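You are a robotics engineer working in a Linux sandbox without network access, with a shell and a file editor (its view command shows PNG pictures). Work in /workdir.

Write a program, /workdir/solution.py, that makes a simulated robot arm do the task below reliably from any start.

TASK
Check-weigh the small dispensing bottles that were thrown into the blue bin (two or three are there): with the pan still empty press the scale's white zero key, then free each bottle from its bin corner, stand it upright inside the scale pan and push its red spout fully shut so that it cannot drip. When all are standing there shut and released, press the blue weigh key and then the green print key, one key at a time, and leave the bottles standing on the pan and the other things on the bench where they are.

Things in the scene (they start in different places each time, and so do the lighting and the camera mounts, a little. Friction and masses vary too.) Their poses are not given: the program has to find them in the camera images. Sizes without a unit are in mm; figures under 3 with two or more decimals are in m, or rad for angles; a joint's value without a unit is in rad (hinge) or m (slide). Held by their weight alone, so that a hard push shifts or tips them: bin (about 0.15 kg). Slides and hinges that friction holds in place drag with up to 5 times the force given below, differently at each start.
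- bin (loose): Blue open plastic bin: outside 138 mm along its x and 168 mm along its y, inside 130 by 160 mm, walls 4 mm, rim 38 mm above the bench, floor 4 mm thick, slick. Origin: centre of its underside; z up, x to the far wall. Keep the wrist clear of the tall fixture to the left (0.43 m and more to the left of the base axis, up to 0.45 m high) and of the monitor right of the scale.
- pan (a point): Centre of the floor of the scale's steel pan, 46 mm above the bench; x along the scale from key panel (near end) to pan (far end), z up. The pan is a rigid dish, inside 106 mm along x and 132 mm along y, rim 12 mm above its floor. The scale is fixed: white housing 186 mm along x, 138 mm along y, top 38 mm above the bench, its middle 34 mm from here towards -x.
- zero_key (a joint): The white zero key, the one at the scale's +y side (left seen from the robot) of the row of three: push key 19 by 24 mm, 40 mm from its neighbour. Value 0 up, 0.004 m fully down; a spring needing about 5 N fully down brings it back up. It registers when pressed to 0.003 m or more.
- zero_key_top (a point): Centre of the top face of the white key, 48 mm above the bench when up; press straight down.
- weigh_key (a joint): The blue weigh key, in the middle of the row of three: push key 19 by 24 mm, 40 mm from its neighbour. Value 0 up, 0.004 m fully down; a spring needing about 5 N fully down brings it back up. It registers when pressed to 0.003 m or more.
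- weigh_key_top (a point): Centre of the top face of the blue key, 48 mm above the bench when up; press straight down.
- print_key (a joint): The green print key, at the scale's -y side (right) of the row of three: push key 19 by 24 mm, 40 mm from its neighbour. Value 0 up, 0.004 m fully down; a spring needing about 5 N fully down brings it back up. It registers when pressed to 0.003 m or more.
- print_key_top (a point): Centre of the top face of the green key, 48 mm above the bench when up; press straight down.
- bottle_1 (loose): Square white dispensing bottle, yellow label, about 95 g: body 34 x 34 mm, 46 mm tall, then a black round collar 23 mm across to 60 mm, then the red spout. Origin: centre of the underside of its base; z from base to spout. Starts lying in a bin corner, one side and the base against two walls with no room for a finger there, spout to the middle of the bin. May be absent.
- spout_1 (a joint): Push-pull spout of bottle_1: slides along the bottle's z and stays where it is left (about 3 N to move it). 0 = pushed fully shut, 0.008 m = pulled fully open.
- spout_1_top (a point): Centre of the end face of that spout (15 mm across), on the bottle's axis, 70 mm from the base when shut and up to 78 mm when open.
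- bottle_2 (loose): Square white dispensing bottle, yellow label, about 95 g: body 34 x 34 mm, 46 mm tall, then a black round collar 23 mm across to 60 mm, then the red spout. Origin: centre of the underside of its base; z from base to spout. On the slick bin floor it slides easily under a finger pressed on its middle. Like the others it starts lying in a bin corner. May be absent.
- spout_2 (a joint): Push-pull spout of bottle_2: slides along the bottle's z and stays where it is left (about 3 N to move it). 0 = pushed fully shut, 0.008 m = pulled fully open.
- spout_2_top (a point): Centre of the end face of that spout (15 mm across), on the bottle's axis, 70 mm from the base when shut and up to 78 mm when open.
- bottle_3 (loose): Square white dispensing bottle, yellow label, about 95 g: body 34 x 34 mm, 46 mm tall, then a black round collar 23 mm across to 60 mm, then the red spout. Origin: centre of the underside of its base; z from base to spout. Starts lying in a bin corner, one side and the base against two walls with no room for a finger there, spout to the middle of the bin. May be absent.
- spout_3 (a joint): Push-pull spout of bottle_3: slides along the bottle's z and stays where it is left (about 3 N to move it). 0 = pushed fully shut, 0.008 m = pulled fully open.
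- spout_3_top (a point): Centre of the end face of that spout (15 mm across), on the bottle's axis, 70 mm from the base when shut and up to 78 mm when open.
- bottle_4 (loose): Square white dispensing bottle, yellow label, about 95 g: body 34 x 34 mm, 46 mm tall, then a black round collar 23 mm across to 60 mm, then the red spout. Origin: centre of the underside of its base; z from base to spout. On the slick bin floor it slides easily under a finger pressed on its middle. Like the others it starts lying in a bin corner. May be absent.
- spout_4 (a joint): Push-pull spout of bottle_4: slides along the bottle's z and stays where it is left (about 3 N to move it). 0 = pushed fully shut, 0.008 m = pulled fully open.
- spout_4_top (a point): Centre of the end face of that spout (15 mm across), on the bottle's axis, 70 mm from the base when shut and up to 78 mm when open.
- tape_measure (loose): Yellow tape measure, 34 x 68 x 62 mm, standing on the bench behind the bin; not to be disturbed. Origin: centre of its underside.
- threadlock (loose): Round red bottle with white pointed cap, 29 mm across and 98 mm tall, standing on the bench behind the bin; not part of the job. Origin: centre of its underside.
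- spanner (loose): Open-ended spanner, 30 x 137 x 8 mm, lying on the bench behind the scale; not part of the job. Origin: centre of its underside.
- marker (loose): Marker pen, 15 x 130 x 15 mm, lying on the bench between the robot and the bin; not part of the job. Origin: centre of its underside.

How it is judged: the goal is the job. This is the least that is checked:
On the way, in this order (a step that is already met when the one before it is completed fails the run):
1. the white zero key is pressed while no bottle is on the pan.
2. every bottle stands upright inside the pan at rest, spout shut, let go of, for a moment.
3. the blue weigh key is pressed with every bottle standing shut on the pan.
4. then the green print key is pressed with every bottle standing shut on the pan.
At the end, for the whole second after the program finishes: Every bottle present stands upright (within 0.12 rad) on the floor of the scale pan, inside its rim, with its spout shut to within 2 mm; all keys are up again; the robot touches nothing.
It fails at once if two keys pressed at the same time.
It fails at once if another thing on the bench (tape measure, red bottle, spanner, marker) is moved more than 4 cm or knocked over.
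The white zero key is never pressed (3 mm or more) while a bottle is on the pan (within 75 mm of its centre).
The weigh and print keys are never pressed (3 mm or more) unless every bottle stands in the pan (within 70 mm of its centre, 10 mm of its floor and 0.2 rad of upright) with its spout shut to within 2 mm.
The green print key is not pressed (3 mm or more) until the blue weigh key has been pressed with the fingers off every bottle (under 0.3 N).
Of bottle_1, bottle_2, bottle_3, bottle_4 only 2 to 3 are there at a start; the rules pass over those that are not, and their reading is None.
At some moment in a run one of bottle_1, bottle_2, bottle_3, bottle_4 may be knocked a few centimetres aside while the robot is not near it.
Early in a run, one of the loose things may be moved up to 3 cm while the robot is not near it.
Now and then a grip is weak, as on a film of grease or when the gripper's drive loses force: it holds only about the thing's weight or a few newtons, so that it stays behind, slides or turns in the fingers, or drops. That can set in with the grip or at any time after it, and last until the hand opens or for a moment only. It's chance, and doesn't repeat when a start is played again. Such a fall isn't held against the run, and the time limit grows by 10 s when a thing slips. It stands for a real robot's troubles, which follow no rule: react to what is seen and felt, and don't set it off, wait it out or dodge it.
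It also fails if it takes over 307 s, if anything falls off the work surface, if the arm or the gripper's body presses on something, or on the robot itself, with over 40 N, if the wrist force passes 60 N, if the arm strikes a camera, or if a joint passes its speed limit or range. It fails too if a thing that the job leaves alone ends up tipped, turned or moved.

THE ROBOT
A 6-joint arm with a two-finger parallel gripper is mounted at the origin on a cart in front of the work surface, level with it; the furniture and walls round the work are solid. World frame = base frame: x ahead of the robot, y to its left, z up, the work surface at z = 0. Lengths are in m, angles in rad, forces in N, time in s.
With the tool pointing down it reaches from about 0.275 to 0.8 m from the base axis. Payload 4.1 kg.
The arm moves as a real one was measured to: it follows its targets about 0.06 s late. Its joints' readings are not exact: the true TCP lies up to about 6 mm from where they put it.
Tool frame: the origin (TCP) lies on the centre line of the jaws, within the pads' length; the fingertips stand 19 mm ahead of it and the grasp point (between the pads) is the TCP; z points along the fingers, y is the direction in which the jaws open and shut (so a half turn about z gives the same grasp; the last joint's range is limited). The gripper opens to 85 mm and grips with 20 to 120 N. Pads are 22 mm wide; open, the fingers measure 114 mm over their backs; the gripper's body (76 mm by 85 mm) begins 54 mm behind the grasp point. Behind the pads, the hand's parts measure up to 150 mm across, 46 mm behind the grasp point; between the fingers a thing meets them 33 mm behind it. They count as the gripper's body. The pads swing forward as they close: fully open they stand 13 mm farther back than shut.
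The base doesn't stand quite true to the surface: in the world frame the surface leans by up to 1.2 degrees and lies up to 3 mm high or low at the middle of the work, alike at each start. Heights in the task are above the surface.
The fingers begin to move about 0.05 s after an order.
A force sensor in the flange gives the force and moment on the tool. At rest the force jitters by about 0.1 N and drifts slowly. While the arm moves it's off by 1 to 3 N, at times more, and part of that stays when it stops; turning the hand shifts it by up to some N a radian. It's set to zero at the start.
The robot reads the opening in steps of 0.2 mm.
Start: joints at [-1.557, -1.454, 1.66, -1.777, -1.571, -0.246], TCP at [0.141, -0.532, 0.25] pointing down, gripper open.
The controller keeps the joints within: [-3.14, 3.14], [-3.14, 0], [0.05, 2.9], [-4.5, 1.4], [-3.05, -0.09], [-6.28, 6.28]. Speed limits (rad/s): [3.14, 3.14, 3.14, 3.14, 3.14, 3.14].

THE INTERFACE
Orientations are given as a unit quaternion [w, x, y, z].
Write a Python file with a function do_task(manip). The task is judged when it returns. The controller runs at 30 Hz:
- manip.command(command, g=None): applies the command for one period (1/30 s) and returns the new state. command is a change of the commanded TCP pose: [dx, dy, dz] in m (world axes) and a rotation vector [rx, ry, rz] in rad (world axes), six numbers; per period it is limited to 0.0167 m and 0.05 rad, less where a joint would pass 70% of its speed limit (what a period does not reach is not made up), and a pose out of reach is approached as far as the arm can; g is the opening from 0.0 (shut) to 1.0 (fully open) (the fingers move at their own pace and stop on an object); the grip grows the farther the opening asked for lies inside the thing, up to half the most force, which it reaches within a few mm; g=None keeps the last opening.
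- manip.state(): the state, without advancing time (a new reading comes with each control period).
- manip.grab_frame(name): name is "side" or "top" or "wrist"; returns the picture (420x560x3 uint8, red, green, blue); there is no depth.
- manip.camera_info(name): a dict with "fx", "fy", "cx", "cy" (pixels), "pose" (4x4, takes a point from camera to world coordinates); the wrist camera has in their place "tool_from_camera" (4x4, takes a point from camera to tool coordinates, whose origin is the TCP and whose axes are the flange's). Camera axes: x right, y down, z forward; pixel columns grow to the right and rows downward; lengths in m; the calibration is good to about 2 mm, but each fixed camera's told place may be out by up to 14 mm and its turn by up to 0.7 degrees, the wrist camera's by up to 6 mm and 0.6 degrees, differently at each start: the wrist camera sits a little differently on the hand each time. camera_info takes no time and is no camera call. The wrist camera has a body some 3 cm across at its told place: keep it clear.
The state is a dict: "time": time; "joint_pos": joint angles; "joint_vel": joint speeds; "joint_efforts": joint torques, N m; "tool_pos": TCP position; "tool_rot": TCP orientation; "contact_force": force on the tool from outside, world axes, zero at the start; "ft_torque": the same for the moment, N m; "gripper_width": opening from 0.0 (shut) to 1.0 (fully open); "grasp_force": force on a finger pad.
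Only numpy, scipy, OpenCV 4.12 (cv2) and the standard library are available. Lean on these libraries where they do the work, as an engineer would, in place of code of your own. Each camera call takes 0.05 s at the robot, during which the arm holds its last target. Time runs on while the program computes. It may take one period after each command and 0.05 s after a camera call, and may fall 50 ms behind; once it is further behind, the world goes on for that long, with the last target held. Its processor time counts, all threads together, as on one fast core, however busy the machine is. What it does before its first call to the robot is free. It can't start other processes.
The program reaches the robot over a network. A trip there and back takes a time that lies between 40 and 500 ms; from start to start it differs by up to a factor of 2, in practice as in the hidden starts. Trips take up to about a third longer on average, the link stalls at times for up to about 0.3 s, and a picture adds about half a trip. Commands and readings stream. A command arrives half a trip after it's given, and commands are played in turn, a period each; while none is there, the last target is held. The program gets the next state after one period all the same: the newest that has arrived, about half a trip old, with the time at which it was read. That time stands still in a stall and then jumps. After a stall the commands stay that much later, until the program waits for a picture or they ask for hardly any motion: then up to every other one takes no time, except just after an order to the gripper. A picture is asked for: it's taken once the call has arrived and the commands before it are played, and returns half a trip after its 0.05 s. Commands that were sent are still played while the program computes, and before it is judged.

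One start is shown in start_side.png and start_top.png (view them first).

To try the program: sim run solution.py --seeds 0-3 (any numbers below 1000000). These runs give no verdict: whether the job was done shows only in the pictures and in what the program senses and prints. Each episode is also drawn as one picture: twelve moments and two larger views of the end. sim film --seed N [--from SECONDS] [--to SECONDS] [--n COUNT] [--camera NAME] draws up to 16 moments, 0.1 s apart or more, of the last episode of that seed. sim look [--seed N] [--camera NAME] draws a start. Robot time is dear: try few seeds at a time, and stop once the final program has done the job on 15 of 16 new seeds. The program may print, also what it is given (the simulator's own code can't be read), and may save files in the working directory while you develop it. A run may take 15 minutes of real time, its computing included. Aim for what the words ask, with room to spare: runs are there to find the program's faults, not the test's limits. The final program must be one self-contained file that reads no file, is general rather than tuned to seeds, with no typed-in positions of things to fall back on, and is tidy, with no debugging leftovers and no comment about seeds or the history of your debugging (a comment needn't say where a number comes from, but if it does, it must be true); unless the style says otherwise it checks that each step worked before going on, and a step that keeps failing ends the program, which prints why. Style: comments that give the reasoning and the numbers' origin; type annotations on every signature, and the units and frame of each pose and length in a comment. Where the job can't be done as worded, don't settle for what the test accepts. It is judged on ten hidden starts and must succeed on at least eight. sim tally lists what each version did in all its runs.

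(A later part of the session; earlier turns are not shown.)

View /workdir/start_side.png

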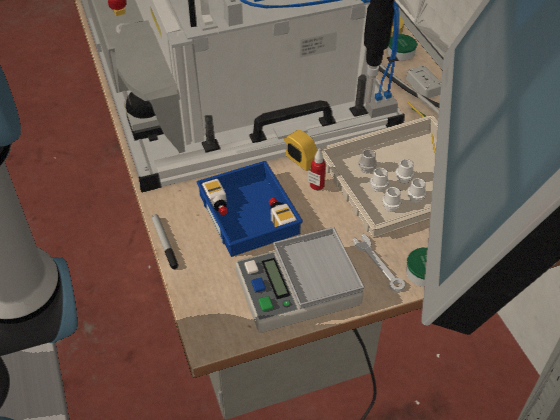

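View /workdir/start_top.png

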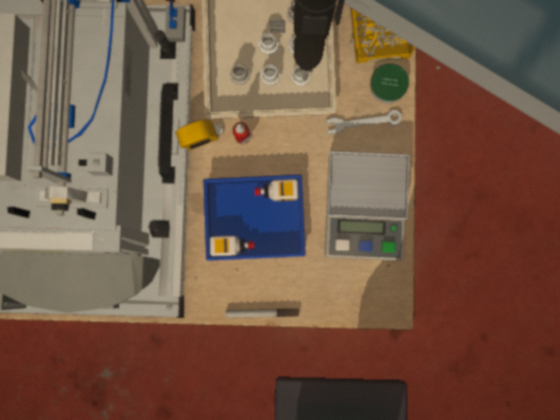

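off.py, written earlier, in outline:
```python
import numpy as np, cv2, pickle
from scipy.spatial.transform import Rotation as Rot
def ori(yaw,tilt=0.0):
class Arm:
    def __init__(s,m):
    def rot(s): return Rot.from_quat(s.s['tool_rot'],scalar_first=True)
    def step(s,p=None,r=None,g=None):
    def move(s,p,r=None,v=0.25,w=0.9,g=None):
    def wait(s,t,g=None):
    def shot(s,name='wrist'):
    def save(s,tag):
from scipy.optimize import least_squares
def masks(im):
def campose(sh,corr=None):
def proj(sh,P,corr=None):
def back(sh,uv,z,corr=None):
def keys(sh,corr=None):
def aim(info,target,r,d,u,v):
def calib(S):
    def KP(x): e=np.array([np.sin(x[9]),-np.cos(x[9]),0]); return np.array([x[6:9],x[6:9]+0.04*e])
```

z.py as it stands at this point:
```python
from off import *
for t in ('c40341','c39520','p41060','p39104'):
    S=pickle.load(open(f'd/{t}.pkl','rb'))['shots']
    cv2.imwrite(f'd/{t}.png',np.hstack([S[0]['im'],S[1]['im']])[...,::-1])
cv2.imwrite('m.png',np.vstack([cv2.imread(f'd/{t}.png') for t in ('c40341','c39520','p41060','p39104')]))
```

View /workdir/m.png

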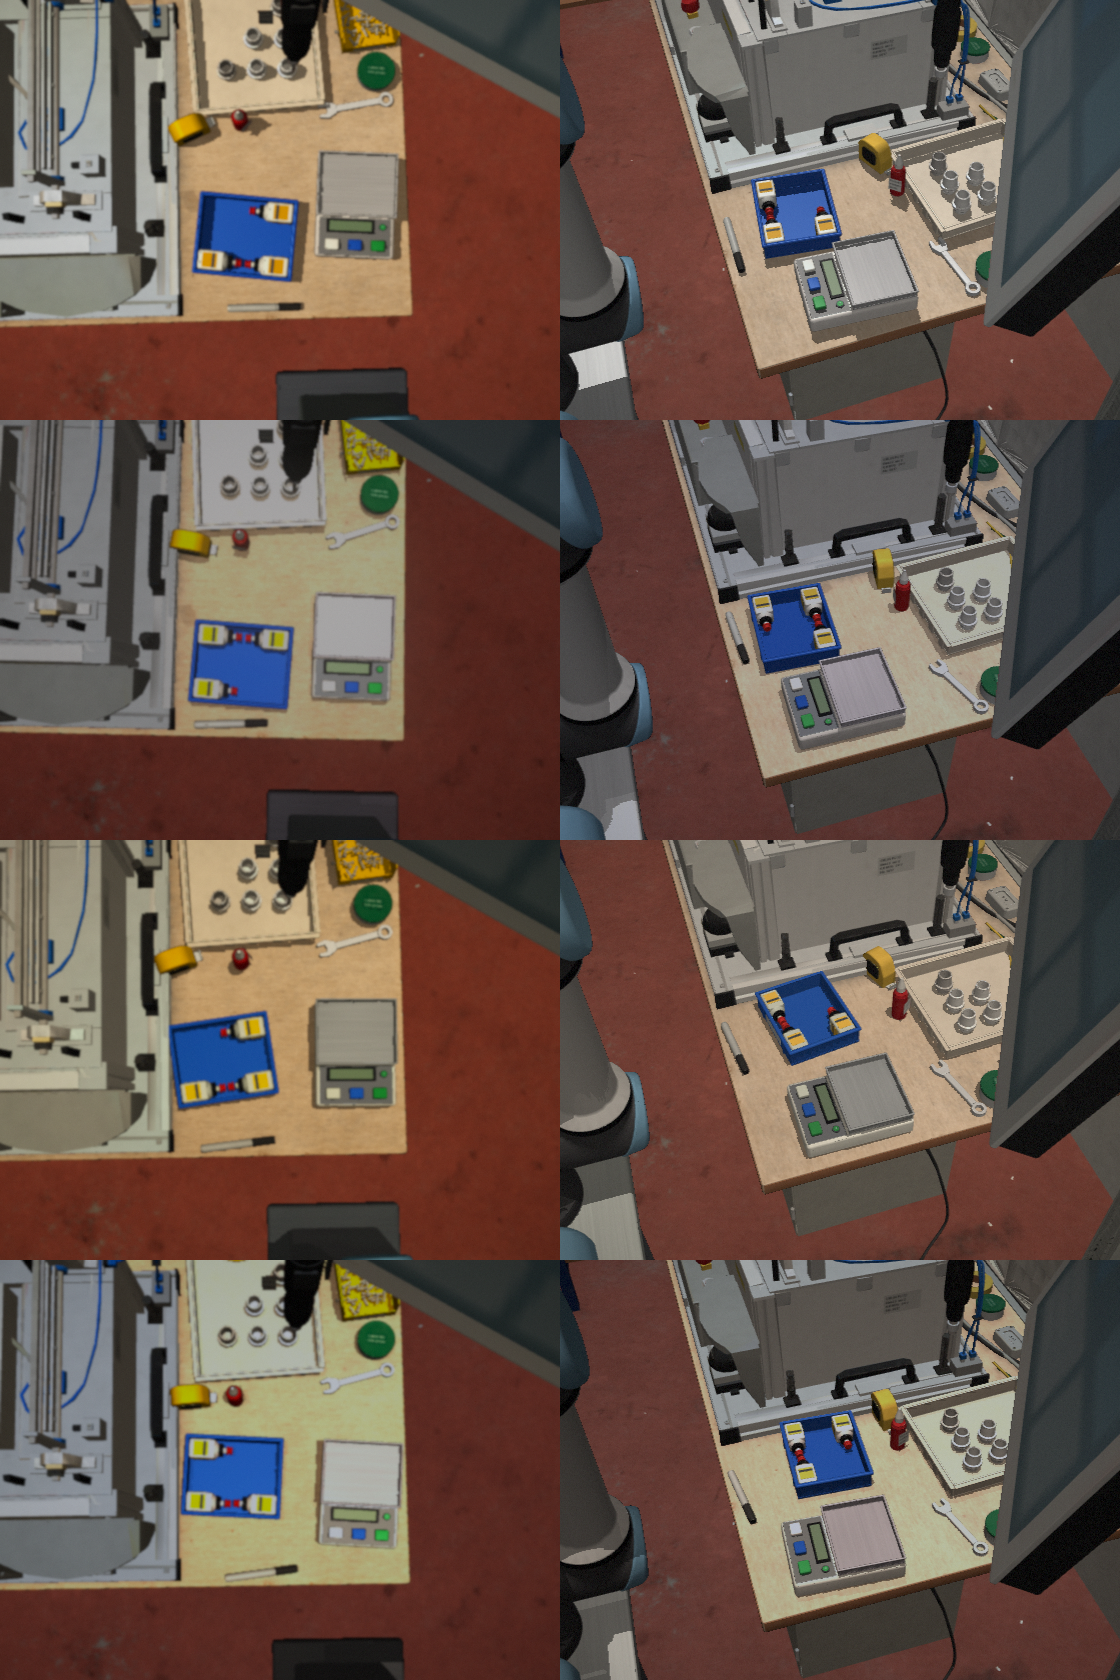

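```bash
cd /workdir; cat > z.py <<'E'
from off import *
D={'c40341':((362,0),(560,117),(425,323),(462,40)),'c39520':((370,0),(560,116),(438,312),(457,40)),'p41060':((357,0),(560,111),(432,304),(452,35)),'p39104':((349,0),(560,111),(443,318),(464,35))}
for t,(a,b,c,d) in D.items():
    S=pickle.load(open(f'd/{t}.pkl','rb'))['shots']; o=campose(S[0])[1]; n=np.cross(back(S[0],a,0)-o,back(S[0],b,0)-o); o2=campose(S[1])[1]
    print([np.round(o2+(back(S[1],p,0)-o2)*((o-o2)@n)/((back(S[1],p,0)-o2)@n),3) for p in (c,d)])
E
python3 z.py; sim run dev.py --seeds 2
```

```text
[array([ 0.589, -0.303,  0.356]), array([0.851, 0.124, 0.398])]
[array([ 0.573, -0.326,  0.402]), array([0.783, 0.062, 0.446])]
[array([ 0.615, -0.281,  0.276]), array([0.852, 0.154, 0.318])]
[array([ 0.584, -0.321,  0.37 ]), array([0.805, 0.098, 0.417])]
seed 2: stopped at 159.65 s: the arm or the gripper's body pressed on something with over 40 N (arm wrist2 on hanging_driver_c0) (159.65 s, 2.82 s of it while the program computed)
  peaks (forces smoothed over 0.04 s; joint_speed as a share of its limit): {'wrist_N': 20.64, 'joint_speed': 0.53}
  printed:
    r40341
       press t=17.7 F=10.0 z=65.2 above lowest 3.3
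      18.3 s  zero key pressed
       [11] t=20.7 at [495.3, 214.9, 1.5] -6.6: [-47.1, -77.1, 20.7] lean 88.9 hd 90.5 s 3.6 m 0.95 | [-46.6, 77.4, 18.9] lean 87.6 hd -90.6 s 3.4 m 0.95 | [47.1, -77.2, 22.5] lean 89.5 hd 90.5 s 5.0 m 0.95
      20.7 s  3 bottles in the bin
      20.7 s  sliding a bottle by 30 mm
       press t=24.4 F=5.0 z=59.5 above lowest 3.3
       drag [-29.8, 3.4, 0.0] [15.0, 1.8, 3.8, 2.9, 2.3, 2.3, 2.0, 1.7, 2.9]
       [13] t=30.0 at [495.2, 214.9, 1.6] -6.6: [16.5, -76.9, 22.2] lean 89.3 hd 89.5 s 4.9 m 0.95 | [-46.5, 77.6, 18.9] lean 87.9 hd -90.7 s 3.5 m 0.95 | [-46.2, -76.9, 21.4] lean 89.2 hd 91.2 s 3.5 m 0.95
      30.0 s  gripping a bottle with the hand tilted -30 degrees
       [14] refine d=[0.0, 0.7, -0.6] rot=[-0.8, -0.0, -0.1] m=0.82 w=46.1 gf=0
       press t=36.8 F=8.0 z=None above lowest None
       [15] refine d=[0.3, -0.2, -0.1] rot=[-0.5, 0.0, 0.6] m=0.71 w=32.8 gf=60
       [16] refine d=[0.3, -0.2, -0.3] rot=[-0.2, -0.4, 0.6] m=0.63 w=32.8 gf=60
       side check True
       [17] refine d=[0.3, -0.3, -0.4] rot=[0.0, -0.5, 0.5] m=0.73 w=32.8 gf=60
       press t=44.8 F=4.0 z=87.0 above lowest 6.1
      45.7 s  bottle set down in the pan
       [19] t=48.6 at [579.7, 18.7, 48.9] -3.7: [24.0, -31.9, 1.7] lean 1.2 hd 155.5 s 4.8 m 0.76
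       [21] t=51.0 at [495.2, 214.9, 1.6] -6.6: [-46.6, 77.4, 19.1] lean 87.5 hd -90.7 s 20.8 m 0.95
       [23] t=52.4 at [495.2, 215.0, 1.5] -6.6: [-46.3, 77.4, 19.2] lean 87.7 hd -90.8 s 3.3 m 0.95 | [-46.5, -77.0, 21.1] lean 89.0 hd 91.0 s 3.6 m 0.95
      52.4 s  sliding a bottle by 35 mm
       press t=56.4 F=5.0 z=58.1 above lowest 3.1
       drag [34.8, -4.0, 0.0] [15.1, 1.3, 3.7, 5.5, 6.3, 8.2, 9.7, 10.4, 10.2, 10.1]
       [25] t=62.0 at [495.3, 214.9, 1.6] -6.6: [-12.3, -77.0, 21.9] lean 89.8 hd 90.2 s 3.5 m 0.95 | [-45.8, 77.5, 18.8] lean 87.7 hd -91.2 s 3.5 m 0.95
      62.0 s  gripping a bottle with the hand tilted -30 degrees
       [26] refine d=[-0.2, 0.3, -0.1] rot=[-0.7, -0.4, 0.3] m=0.82 w=46.1 gf=0
       press t=68.2 F=8.0 z=None above lowest None
       [27] refine d=[0.4, -0.1, -0.2] rot=[-0.7, 0.1, 0.6] m=0.72 w=32.8 gf=61
       [28] refine d=[0.2, -0.2, -0.2] rot=[-0.2, -0.3, 0.6] m=0.62 w=32.8 gf=61
       side check True
       [30] refine d=[0.3, -0.2, -0.3] rot=[-0.0, -0.4, 0.5] m=0.73 w=32.8 gf=61
       press t=76.2 F=4.0 z=86.3 above lowest 5.4
      77.1 s  bottle set down in the pan
       [32] t=80.1 at [579.7, 18.7, 48.9] -3.7: [24.0, -31.9, 1.4] lean 0.9 hd 151.2 s 4.5 m 0.76 | [23.9, 32.3, 0.9] lean 1.0 hd 149.9 s 3.0 m 0.76
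       [34] t=82.7 at [495.2, 214.9, 1.5] -6.6: [-46.5, 77.6, 19.0] lean 88.0 hd -90.6 s 3.5 m 0.95
      82.7 s  sliding a bottle by 30 mm
       press t=86.4 F=5.0 z=57.5 above lowest 4.1
       drag [29.8, -3.5, 0.0] [13.6, 1.5, 3.6, 4.9, 6.1, 8.2, 9.1, 9.7, 9.6]
       [36] t=91.8 at [495.3, 215.0, 1.5] -6.6: [-16.8, 77.8, 19.8] lean 88.1 hd -90.4 s 3.6 m 0.95
      91.8 s  gripping a bottle with the hand tilted -30 degrees
       [37] refine d=[-0.7, -0.5, 0.3] rot=[0.1, 1.2, -0.4] m=0.81 w=46.1 gf=0
       press t=98.5 F=8.0 z=None above lowest None
       [38] refine d=[-0.2, -0.3, -0.2] rot=[0.0, 0.8, 0.3] m=0.71 w=32.8 gf=61
       [39] refine d=[0.4, -0.6, 3.1] rot=[1.0, 0.6, 0.9] m=0.50 w=32.4 gf=66
       side check False
       press t=112.0 F=4.0 z=36.5 above lowest 8.0
       [42] t=119.0 at [579.7, 18.7, 48.9] -3.7: [23.9, -32.0, 1.8] lean 1.1 hd 153.3 s 5.2 m 0.76 | [4.4, 48.1, 0.4] lean 1.1 hd 154.9 s 3.1 m 0.68
     119.0 s  setback: a bottle on the pan has moved
       [44] t=122.0 at [495.8, 215.5, 1.5] -6.8: [-1.2, 24.0, 19.1] lean 85.6 hd -90.0 s 3.0 m 0.96
       [46] t=125.0 at [579.7, 18.7, 48.9] -3.7: [24.0, -31.9, 1.8] lean 1.2 hd 153.4 s 5.3 m 0.76 | [4.4, 48.1, 0.4] lean 1.1 hd 153.8 s 3.1 m 0.68
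     125.0 s  gripping a bottle with the hand tilted -30 degrees
       [47] refine d=[-1.2, -0.9, -0.2] rot=[0.4, 0.8, -0.3] m=0.80 w=46.1 gf=0
       press t=132.1 F=8.0 z=None above lowest None
       [48] refine d=[-1.0, -0.3, 0.1] rot=[0.2, 1.0, 0.4] m=0.70 w=32.8 gf=61
       [49] refine d=[-1.0, -0.5, -0.2] rot=[0.7, 0.4, 0.4] m=0.62 w=32.8 gf=61
       side check True
       [51] refine d=[-1.0, -0.5, -0.2] rot=[0.7, 0.4, 0.3] m=0.71 w=32.8 gf=61
       press t=141.0 F=4.0 z=87.2 above lowest 6.3
     141.9 s  bottle set down in the pan
       [53] t=144.7 at [579.7, 18.7, 48.9] -3.7: [23.9, -31.8, 1.9] lean 1.0 hd 155.2 s 5.1 m 0.72 | [4.3, 48.1, 0.5] lean 1.1 hd 154.3 s 3.0 m 0.67
       [55] t=147.6 at [495.8, 215.5, 1.6] -6.8: 
       [57] t=150.8 at [579.7, 18.7, 48.9] -3.7: [23.9, -32.0, 1.9] lean 1.2 hd 152.0 s 5.2 m 0.73 | [4.5, 48.1, 0.2] lean 1.1 hd 156.5 s 3.2 m 0.67
       [59] t=153.2 at [537.7, 117.1, 25.2] 0.0: [49.2, -51.0, 26.3] lean 3.3 hd 165.1 s 0.1 m 0.66
       [61] t=155.5 at [447.7, 67.1, 25.2] 0.0: 
       [63] t=157.9 at [627.7, 117.1, 25.2] 0.0: [55.2, 171.7, 24.1] lean 80.7 hd -81.1 s 12.2 m 0.56
     157.9 s  gripping a bottle with the hand tilted -21 degrees
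seed 2 drawn, picture: /workdir/pics/film_6_2.png
1 run
```

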